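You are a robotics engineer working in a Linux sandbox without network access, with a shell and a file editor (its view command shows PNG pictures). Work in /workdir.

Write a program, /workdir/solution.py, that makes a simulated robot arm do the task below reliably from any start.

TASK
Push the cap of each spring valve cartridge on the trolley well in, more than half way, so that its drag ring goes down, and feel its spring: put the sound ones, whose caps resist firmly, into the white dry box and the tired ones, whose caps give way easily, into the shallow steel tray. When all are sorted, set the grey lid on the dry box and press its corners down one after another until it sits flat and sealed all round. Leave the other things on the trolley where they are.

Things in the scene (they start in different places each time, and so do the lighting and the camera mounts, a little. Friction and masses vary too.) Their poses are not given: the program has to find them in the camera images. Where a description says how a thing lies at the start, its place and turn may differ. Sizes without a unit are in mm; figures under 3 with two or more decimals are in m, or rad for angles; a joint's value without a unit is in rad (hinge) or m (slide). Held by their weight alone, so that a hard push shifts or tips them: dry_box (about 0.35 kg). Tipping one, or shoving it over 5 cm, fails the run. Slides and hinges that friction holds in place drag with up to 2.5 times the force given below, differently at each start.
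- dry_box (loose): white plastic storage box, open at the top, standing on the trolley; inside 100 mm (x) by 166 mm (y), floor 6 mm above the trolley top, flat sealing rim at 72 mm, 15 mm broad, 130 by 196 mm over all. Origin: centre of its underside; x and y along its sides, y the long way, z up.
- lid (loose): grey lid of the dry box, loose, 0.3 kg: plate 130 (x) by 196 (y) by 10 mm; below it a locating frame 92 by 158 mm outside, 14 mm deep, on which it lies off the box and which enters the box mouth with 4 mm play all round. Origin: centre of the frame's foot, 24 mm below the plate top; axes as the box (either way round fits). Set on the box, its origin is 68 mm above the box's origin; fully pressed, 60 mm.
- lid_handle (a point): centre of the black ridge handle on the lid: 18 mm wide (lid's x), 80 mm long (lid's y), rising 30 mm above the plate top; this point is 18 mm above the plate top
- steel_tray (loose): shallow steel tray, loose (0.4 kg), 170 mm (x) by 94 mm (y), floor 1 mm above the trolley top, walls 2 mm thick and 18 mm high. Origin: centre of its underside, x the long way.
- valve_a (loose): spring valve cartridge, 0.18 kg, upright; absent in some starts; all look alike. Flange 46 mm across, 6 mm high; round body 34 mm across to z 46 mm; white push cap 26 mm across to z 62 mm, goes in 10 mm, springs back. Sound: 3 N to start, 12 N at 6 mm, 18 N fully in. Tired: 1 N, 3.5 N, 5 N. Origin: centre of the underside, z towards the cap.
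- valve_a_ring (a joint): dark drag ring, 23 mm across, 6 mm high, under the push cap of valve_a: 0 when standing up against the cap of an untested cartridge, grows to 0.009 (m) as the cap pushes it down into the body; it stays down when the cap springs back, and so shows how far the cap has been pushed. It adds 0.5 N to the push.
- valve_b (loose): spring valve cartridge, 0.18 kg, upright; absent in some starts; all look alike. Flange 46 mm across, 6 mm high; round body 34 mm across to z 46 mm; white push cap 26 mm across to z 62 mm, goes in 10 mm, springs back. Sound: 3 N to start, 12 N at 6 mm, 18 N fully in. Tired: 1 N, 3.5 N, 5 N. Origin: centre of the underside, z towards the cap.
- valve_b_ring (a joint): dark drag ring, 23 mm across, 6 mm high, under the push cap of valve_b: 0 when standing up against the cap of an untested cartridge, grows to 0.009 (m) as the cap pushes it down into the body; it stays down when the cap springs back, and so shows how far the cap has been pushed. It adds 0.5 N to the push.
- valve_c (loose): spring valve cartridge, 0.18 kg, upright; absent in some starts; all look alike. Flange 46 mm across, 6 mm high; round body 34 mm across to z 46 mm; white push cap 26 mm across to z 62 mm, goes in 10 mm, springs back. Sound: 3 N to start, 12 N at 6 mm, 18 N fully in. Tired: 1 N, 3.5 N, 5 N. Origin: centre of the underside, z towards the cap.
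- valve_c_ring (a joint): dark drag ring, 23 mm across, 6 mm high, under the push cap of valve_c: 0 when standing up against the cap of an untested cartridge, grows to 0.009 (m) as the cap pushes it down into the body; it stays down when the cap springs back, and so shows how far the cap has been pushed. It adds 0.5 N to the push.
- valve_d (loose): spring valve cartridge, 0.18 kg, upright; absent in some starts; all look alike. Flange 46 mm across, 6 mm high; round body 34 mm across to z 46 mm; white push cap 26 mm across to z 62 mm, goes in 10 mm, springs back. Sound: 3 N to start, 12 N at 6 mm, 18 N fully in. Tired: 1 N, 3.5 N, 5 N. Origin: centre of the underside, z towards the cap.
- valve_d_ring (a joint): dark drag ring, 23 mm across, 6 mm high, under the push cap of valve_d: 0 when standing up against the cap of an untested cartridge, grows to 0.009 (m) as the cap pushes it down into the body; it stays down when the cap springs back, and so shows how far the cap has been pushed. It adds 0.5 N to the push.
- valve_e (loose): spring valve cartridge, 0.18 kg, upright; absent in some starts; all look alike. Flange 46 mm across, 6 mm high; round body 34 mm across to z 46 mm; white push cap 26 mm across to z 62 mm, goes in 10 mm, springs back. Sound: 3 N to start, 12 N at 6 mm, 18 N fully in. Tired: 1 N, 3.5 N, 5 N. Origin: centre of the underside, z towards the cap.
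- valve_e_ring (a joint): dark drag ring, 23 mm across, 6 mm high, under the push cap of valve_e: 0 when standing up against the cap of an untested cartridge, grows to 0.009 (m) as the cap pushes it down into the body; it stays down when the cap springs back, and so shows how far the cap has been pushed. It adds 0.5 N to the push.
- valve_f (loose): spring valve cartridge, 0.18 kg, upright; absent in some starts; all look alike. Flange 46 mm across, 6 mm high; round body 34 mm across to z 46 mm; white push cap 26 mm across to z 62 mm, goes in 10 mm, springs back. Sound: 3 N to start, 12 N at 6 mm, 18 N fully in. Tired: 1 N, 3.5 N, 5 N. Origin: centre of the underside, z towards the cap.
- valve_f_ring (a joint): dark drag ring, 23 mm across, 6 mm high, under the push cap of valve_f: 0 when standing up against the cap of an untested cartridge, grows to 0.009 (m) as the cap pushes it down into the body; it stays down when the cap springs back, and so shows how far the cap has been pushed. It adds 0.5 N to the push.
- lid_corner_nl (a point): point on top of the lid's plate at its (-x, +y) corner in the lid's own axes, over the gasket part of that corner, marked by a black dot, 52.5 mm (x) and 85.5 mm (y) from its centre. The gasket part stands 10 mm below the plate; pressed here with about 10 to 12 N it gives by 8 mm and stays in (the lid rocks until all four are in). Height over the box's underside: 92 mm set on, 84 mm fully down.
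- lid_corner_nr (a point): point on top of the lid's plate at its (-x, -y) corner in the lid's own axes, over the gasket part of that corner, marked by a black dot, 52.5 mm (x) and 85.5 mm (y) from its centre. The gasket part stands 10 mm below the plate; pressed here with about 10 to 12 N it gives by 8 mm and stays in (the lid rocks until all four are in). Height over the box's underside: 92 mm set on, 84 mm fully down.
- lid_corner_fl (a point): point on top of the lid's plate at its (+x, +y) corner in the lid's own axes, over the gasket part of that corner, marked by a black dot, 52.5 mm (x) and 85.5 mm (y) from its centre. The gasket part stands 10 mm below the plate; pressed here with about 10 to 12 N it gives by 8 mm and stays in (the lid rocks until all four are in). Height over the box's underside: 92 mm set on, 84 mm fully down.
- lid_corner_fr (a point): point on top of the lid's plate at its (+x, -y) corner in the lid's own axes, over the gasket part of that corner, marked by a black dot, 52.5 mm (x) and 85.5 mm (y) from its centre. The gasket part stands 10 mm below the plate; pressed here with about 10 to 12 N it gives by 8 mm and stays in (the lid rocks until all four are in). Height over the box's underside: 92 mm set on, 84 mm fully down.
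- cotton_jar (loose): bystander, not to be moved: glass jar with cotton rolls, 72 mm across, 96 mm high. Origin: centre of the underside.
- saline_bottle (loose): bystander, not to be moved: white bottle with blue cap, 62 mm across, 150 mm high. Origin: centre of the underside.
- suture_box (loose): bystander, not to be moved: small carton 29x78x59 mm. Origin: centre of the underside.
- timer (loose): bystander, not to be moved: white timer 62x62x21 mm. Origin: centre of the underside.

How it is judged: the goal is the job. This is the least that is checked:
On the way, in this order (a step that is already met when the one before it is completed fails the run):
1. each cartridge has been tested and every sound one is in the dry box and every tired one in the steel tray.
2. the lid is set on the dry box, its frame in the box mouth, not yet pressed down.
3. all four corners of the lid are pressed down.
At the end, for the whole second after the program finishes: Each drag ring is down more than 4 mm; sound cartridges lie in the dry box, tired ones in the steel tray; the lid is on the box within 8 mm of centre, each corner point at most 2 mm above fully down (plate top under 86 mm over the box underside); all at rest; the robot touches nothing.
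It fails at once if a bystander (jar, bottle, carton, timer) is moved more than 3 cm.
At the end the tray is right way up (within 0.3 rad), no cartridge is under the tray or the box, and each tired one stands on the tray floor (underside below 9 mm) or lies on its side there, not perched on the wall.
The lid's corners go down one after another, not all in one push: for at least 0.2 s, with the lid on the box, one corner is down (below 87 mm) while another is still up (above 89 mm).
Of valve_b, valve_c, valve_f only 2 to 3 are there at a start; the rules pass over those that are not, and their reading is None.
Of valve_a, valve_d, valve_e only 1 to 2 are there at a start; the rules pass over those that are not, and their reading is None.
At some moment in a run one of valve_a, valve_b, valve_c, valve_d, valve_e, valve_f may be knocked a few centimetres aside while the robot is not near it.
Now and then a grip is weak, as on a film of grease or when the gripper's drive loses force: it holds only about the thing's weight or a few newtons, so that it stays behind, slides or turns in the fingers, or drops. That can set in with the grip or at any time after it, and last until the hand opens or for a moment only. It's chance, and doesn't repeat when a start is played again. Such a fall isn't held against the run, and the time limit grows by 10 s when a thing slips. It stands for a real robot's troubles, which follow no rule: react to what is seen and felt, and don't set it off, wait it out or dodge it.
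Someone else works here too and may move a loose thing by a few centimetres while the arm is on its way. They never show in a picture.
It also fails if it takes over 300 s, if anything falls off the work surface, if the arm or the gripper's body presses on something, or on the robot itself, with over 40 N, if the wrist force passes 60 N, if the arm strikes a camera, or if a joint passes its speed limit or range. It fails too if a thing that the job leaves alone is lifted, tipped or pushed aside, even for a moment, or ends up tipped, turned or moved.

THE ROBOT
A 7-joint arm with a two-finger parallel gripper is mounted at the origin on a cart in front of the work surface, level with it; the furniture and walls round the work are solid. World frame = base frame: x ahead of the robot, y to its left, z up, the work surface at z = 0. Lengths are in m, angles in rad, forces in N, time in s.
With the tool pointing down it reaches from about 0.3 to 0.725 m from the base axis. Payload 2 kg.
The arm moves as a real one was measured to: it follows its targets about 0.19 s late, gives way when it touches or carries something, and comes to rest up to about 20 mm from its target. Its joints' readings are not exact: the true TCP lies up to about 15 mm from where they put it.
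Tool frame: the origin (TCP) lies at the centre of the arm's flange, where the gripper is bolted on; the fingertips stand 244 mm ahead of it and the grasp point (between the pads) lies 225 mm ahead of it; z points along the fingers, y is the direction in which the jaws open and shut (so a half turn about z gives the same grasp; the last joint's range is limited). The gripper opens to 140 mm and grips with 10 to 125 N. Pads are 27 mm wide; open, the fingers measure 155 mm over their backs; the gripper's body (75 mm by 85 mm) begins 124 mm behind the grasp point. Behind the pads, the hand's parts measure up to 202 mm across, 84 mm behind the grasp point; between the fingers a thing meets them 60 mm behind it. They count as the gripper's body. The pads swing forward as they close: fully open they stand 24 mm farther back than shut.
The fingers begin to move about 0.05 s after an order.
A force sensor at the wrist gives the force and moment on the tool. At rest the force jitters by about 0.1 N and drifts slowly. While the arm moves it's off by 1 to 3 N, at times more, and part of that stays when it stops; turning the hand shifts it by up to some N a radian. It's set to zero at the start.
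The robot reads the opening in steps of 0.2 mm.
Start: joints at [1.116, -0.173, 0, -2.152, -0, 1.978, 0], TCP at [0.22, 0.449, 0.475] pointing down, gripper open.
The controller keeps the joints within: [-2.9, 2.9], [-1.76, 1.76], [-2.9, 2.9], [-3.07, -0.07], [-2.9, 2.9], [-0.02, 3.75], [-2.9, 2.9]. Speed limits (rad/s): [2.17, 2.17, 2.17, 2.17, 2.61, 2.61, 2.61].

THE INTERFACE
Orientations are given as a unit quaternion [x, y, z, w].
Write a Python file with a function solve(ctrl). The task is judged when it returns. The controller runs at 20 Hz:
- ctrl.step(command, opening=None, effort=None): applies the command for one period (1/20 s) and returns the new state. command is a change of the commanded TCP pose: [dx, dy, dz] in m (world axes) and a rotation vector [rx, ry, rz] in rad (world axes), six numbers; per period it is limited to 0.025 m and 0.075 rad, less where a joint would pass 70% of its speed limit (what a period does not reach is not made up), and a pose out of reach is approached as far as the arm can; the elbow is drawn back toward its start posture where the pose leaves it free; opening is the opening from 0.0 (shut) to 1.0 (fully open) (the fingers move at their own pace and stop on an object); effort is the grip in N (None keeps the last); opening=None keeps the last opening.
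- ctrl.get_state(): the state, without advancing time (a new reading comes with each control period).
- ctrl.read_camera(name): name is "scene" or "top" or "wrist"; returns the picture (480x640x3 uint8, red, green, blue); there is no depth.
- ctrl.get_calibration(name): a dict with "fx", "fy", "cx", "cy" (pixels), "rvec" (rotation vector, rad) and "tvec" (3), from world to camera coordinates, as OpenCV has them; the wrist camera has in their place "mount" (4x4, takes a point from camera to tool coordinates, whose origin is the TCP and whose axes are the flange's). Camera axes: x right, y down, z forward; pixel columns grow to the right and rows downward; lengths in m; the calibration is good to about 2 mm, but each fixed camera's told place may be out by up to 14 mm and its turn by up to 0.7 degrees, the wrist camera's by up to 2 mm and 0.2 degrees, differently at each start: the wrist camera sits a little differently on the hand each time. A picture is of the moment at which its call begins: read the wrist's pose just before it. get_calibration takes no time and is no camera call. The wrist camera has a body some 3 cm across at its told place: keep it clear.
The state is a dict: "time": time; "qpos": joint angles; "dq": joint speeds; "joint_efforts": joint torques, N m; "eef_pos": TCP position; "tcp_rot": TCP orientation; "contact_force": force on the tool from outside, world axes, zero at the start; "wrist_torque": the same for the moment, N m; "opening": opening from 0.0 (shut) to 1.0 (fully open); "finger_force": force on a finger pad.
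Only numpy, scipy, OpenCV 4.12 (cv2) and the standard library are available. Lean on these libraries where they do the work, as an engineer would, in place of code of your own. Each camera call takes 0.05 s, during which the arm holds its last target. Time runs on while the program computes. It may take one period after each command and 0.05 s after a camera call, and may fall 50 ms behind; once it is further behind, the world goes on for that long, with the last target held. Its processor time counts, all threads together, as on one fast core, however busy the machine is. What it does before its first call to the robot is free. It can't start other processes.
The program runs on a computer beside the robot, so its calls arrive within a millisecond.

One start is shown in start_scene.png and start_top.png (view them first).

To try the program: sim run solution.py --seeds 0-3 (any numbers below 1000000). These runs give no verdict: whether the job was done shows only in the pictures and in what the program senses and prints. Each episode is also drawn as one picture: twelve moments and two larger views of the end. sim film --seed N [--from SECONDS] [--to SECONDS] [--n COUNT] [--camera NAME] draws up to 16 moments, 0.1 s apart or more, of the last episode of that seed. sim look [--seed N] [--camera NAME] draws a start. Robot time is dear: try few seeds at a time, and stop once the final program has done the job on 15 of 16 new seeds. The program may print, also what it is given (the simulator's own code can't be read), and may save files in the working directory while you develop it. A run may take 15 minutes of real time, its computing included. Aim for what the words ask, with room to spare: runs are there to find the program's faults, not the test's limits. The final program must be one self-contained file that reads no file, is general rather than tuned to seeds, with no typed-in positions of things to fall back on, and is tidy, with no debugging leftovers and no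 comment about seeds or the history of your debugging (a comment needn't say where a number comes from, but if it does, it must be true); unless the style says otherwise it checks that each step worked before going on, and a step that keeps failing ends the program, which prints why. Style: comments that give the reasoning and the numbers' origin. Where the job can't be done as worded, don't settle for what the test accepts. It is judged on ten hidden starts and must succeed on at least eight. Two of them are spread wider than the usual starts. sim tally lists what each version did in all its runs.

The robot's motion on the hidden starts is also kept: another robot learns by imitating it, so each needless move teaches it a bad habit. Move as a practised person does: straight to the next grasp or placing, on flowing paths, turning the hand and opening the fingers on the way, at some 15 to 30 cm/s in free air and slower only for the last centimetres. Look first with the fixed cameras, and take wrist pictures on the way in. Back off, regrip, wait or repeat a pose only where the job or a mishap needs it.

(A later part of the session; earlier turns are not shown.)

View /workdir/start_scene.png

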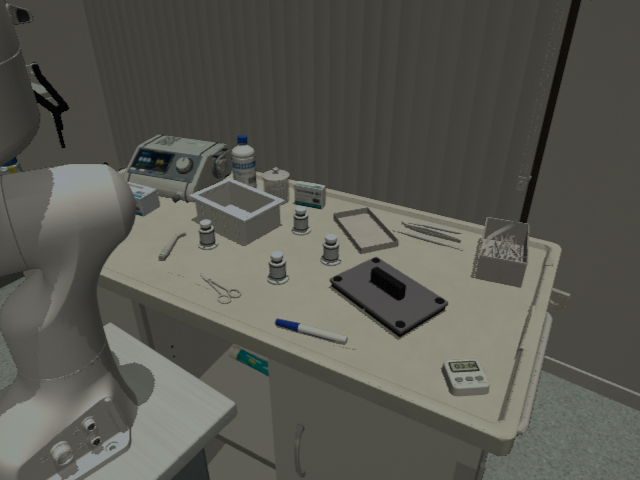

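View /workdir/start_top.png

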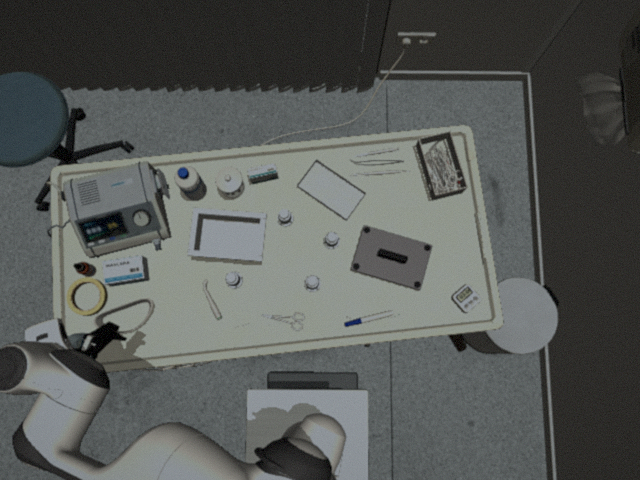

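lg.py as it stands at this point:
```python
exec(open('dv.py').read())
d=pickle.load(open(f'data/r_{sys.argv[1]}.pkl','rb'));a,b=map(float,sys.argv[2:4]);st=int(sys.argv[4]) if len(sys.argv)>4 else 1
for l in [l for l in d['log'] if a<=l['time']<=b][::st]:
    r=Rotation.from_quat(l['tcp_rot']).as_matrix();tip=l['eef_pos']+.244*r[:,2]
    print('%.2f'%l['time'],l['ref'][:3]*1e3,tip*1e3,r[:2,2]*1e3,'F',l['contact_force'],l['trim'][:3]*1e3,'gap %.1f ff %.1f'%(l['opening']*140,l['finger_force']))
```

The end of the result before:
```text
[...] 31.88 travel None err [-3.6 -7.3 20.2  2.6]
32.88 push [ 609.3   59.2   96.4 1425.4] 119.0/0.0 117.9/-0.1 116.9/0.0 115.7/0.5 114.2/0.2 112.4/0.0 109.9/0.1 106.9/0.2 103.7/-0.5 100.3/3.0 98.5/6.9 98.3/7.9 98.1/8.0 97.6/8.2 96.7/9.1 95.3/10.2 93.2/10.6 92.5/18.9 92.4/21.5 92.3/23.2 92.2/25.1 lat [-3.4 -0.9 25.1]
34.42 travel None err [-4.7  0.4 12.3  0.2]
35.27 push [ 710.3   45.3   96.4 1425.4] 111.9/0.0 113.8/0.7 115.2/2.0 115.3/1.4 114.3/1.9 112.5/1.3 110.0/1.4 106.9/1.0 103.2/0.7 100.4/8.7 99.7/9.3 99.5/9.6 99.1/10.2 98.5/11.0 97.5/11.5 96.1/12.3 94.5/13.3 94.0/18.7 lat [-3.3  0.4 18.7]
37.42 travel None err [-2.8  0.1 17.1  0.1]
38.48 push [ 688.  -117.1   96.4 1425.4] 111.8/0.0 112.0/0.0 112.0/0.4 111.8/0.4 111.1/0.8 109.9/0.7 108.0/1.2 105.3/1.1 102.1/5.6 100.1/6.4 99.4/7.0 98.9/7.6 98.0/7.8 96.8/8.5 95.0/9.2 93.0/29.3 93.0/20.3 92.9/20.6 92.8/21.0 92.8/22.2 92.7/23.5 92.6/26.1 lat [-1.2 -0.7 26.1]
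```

```bash
cd /workdir; sim film --seed 3 --from 36.6 --to 37.6 --n 4 --camera top; python3 lg.py e10ce 35.9 39 1
```

```text
picture: /workdir/pics/part_1_3.png
35.92 [552.4 312.1  42. ] [549.4 311.1  92.5] [3.7 1.1] F [-1.6 -0.2 25.9] [-8.6 -2.6  4.6] gap -0.0 ff 12.7
35.97 [552.4 312.1  38. ] [549.3 311.   92.4] [3.6 0.8] F [-1.2 -0.1 27.5] [-9.2 -2.8  4.6] gap -0.0 ff 13.5
36.02 [552.4 312.1  40.6] [549.2 311.   92.4] [3.6 0.5] F [-0.7  0.2 29.1] [-9.7 -2.9  4.6] gap -0.0 ff 14.3
36.07 [552.4 312.1  45.8] [549.1 311.   92.3] [3.6 0.3] F [-0.5  0.3 29.9] [-10.2  -3.    4.6] gap -0.0 ff 14.7
36.12 [552.4 312.1  53.6] [549.1 311.   92.5] [3.6 0.2] F [ 0.7  0.9 25. ] [-10.6  -3.    4.6] gap -0.0 ff 12.3
36.17 [552.4 312.1  64. ] [549.  310.9  92.7] [3.4 0. ] F [ 3.   2.  19.6] [-10.7  -3.    4.6] gap -0.0 ff 9.7
36.22 [552.4 312.1  73.6] [549.  310.9  92.9] [3.4 0. ] F [ 3.8  2.6 14.8] [-10.4  -2.7   4.6] gap -0.0 ff 7.3
36.27 [552.4 312.1  81.9] [549.  311.   93.1] [3.5 0. ] F [ 3.8  2.7 10.6] [-9.9 -2.3  4.6] gap 0.0 ff 5.1
36.32 [552.4 312.1  88.9] [549.1 311.   93.3] [3.7 0.1] F [3.6 2.4 7.6] [-9.4 -1.9  4.6] gap 0.0 ff 3.8
36.37 [552.4 312.1  94.8] [549.  311.   93.6] [ 3.5 -0. ] F [2.9 2.  4.4] [-8.9 -1.5  4.6] gap 0.0 ff 2.0
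36.42 [552.4 312.1 102.9] [548.2 310.6  93.8] [ 1.2 -1.3] F [2.3 1.1 1.9] [-8.9 -1.5  4.2] gap 0.0 ff 1.0
36.47 [552.4 312.1 109.8] [546.6 309.9  93.9] [-3.  -3.5] F [-0.   0.3  0.9] [-8.8 -1.5  4. ] gap 0.0 ff 0.2
36.52 [552.7 309.5 115.5] [546.2 309.9  93.9] [-3.9 -3.9] F [1.1 0.5 0.2] [-8.8 -1.5  3.8] gap 0.0 ff 0.7
36.57 [553.3 304.3 120.2] [546.3 309.9  94.2] [-3.6 -3.7] F [ 0.8  1.  -1. ] [-8.7 -1.5  3.8] gap 0.0 ff 0.0
36.62 [554.2 296.6 123.9] [546.5 309.7  95.5] [-3.8 -3.6] F [ 0.4  1.6 -1.6] [-8.6 -1.4  3.8] gap 0.0 ff 0.0
36.67 [555.4 286.2 126.8] [546.8 308.5  98.5] [-4.2 -3.4] F [ 0.6  2.2 -1. ] [-8.6 -1.4  3.9] gap 0.0 ff 0.0
36.72 [556.9 273.3 129. ] [547.3 305.5 103.4] [-4.1 -3.5] F [ 0.4  2.4 -1.3] [-8.5 -1.4  4. ] gap 0.0 ff 0.0
36.77 [558.5 259.9 130.7] [548.4 300.4 110. ] [-3.5 -4.2] F [ 0.8  2.9 -1.1] [-8.4 -1.4  4.2] gap 0.0 ff 0.0
36.82 [560.1 246.5 131.8] [550.9 293.5 117.7] [-0.9 -3.8] F [-0.7  2.6 -0.9] [-8.4 -1.4  4.3] gap 0.0 ff 0.0
36.87 [561.7 233.1 132.7] [554.9 284.9 125.4] [ 4.8 -0.9] F [0.4 2.6 0.8] [-8.4 -1.4  4.3] gap 0.0 ff 0.0
36.92 [563.2 219.7 133.2] [559.3 274.2 131.9] [11.6  3.3] F [0.5 2.4 1.4] [-8.3 -1.4  4.3] gap 0.0 ff 0.0
36.97 [564.6 207.7 133.6] [562.7 261.1 136.3] [14.8  5.7] F [0.2 2.8 2.5] [-8.3 -1.4  4.3] gap 0.0 ff 0.0
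37.02 [565.9 197.1 133.9] [564.6 246.  138.3] [14.3  5.8] F [1.1 1.3 2. ] [-8.3 -1.4  4.2] gap 0.0 ff 0.0
37.07 [567.  187.9 133. ] [565.3 230.  138.3] [10.7  3.9] F [0.7 0.7 0.8] [-8.4 -1.4  4.2] gap 0.0 ff 0.0
37.12 [567.9 179.9 131.5] [564.9 214.4 136.9] [4.9 1.1] F [ 1.2 -0.2 -0.3] [-8.4 -1.3  4.1] gap 0.0 ff 0.0
37.17 [568.7 173.2 129.6] [564.  200.3 134.6] [-1.6 -1.5] F [1.1 0.2 0.5] [-8.4 -1.3  4.1] gap 0.0 ff 0.0
37.22 [569.4 167.6 127.6] [563.3 188.6 132.1] [-6.  -2.8] F [ 0.8 -1.1 -0.1] [-8.4 -1.2  4.1] gap 0.0 ff 0.0
37.27 [569.9 163.  125.6] [563.2 179.7 129.7] [-7.7 -2.9] F [ 0.3 -0.2  0.3] [-8.4 -1.1  4.1] gap 0.0 ff 0.0
37.32 [570.3 159.3 123.7] [563.6 173.1 127.7] [-7.2 -2.2] F [ 0.6  0.2 -0.3] [-8.3 -1.   4.1] gap 0.0 ff 0.0
37.37 [570.7 156.5 121.9] [564.2 168.4 126.2] [-5.6 -1.4] F [ 0.8  1.1 -0. ] [-8.3 -0.9  4.2] gap 0.0 ff 0.0
37.42 [570.9 154.4 120.4] [564.9 165.  125.1] [-3.8 -0.7] F [1.  1.1 0.3] [-8.3 -0.8  4.2] gap 0.0 ff 0.0
37.47 [571.1 152.8 119.1] [565.5 162.3 124. ] [-2.3 -0.4] F [0.8 0.7 0.5] [-8.2 -0.8  4.3] gap 0.0 ff 0.0
37.52 [571.2 151.6 118. ] [566.  159.9 123. ] [-1.3 -0.3] F [1.  1.  0.5] [-8.1 -0.7  4.3] gap 0.0 ff 0.0
37.57 [571.3 150.8 117.1] [566.3 157.7 121.9] [-0.9 -0.3] F [0.7 1.3 0.2] [-8.  -0.7  4.3] gap 0.0 ff 0.0
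37.62 [571.4 150.3 116.4] [566.4 155.5 120.8] [-0.8 -0.4] F [1.1 1.4 0.2] [-7.9 -0.8  4.4] gap 0.0 ff 0.0
37.67 [571.5 149.9 115.8] [566.4 153.5 119.6] [-1.  -0.3] F [ 0.8  0.8 -0. ] [-7.8 -0.8  4.3] gap 0.0 ff 0.0
37.72 [571.5 149.7 115.4] [566.3 151.7 118.4] [-1.3 -0.2] F [ 0.9  1.1 -0.2] [-7.6 -0.8  4.3] gap 0.0 ff 0.0
37.77 [571.5 149.5 115.1] [566.3 150.3 117.5] [-1.7 -0.2] F [ 0.6  0.4 -0.3] [-7.4 -0.8  4.3] gap 0.0 ff 0.0
37.82 [571.5 149.4 114.9] [566.6 149.4 116.8] [-2.  -0.2] F [0.7 0.8 0. ] [-7.2 -0.8  4.3] gap 0.0 ff 0.0
37.87 [571.5 149.3 114.7] [566.9 148.9 116.1] [-2.1 -0.2] F [ 0.6  0.8 -0.1] [-6.9 -0.7  4.3] gap 0.0 ff 0.0
37.92 [571.5 149.3 114.6] [567.  148.9 115.6] [-2.1 -0.3] F [0.7 1.2 0.1] [-6.7 -0.7  4.3] gap 0.0 ff 0.0
37.97 [571.5 149.3 114.5] [567.1 148.9 115.1] [-2.1 -0.4] F [ 0.6  1.2 -0. ] [-6.5 -0.6  4.3] gap 0.0 ff 0.0
38.02 [571.5 149.2 114.5] [567.2 148.9 114.7] [-2.2 -0.5] F [0.8 1.3 0. ] [-6.2 -0.6  4.3] gap 0.0 ff 0.0
38.07 [571.5 149.2 114.5] [567.2 148.9 114.4] [-2.3 -0.5] F [ 0.8  1.1 -0.1] [-6.  -0.5  4.3] gap 0.0 ff 0.0
38.12 [571.5 149.2 114.4] [567.2 148.9 114.2] [-2.5 -0.6] F [0.7 1.2 0.2] [-5.7 -0.5  4.3] gap 0.0 ff 0.0
38.17 [571.5 149.2 114.4] [567.2 148.9 114.2] [-2.6 -0.7] F [1.  1.2 0. ] [-5.4 -0.5  4.3] gap 0.0 ff 0.0
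38.22 [571.5 149.2 114.4] [567.2 148.9 114.2] [-2.6 -0.7] F [0.7 1.2 0. ] [-5.2 -0.5  4.4] gap 0.0 ff 0.0
38.27 [571.5 149.2 114.4] [567.2 148.9 114.2] [-2.6 -0.7] F [0.7 1.1 0.1] [-4.9 -0.5  4.4] gap 0.0 ff 0.0
38.32 [571.5 149.2 114.4] [567.2 148.9 114.2] [-2.5 -0.6] F [0.6 1.1 0. ] [-4.6 -0.5  4.4] gap 0.0 ff 0.0
38.37 [571.5 149.2 114.4] [567.3 148.9 114.3] [-2.4 -0.6] F [0.7 0.9 0.1] [-4.4 -0.4  4.4] gap 0.0 ff 0.0
38.42 [571.5 149.2 114.4] [567.4 148.9 114.4] [-2.2 -0.6] F [0.9 1.  0. ] [-4.1 -0.4  4.4] gap 0.0 ff 0.0
38.47 [571.5 149.2 114.4] [567.6 148.9 114.5] [-1.9 -0.5] F [0.6 1.  0.1] [-3.8 -0.4  4.4] gap 0.0 ff 0.0
38.52 [571.5 149.2 114.4] [567.8 148.9 114.6] [-1.6 -0.4] F [1.  1.  0.1] [-3.6 -0.4  4.4] gap 0.0 ff 0.0
38.57 [571.5 149.2 114.4] [568.1 148.8 114.6] [-1.4 -0.4] F [1.  0.9 0. ] [-3.3 -0.4  4.4] gap 0.0 ff 0.0
38.62 [571.5 149.2 114.4] [568.3 148.8 114.7] [-1.2 -0.3] F [ 0.9  1.2 -0. ] [-3.1 -0.4  4.4] gap 0.0 ff 0.0
38.67 [571.5 149.2 114.4] [568.6 148.7 114.6] [-1.1 -0.3] F [0.9 1.2 0.1] [-2.9 -0.3  4.4] gap 0.0 ff 0.0
38.72 [571.5 149.2 114.4] [568.8 148.7 114.6] [-1.1 -0.2] F [0.9 1.2 0.4] [-2.7 -0.3  4.4] gap 0.0 ff 0.0
38.77 [571.5 149.2 111.8] [569.  148.8 114.5] [-1.1 -0.1] F [0.9 1.1 0.4] [-2.5 -0.3  4.4] gap 0.0 ff 0.0
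38.82 [571.5 149.2 108.8] [569.1 148.8 114.4] [-1.2 -0. ] F [1.  1.  0.7] [-2.3 -0.2  4.4] gap 0.0 ff 0.0
38.87 [571.5 149.2 105.8] [569.3 148.9 113.9] [-0.9  0.1] F [0.8 1.2 0.1] [-2.2 -0.2  4.4] gap 0.0 ff 0.0
38.92 [571.5 149.2 102.8] [569.9 149.1 112.9] [0.2 0.4] F [0.6 1.  0.4] [-2.2 -0.2  4.4] gap 0.0 ff 0.0
38.97 [571.5 149.2  99.8] [570.6 149.3 111.4] [0.9 0.6] F [0.6 0.9 0.7] [-2.1 -0.2  4.4] gap 0.0 ff 0.0
```

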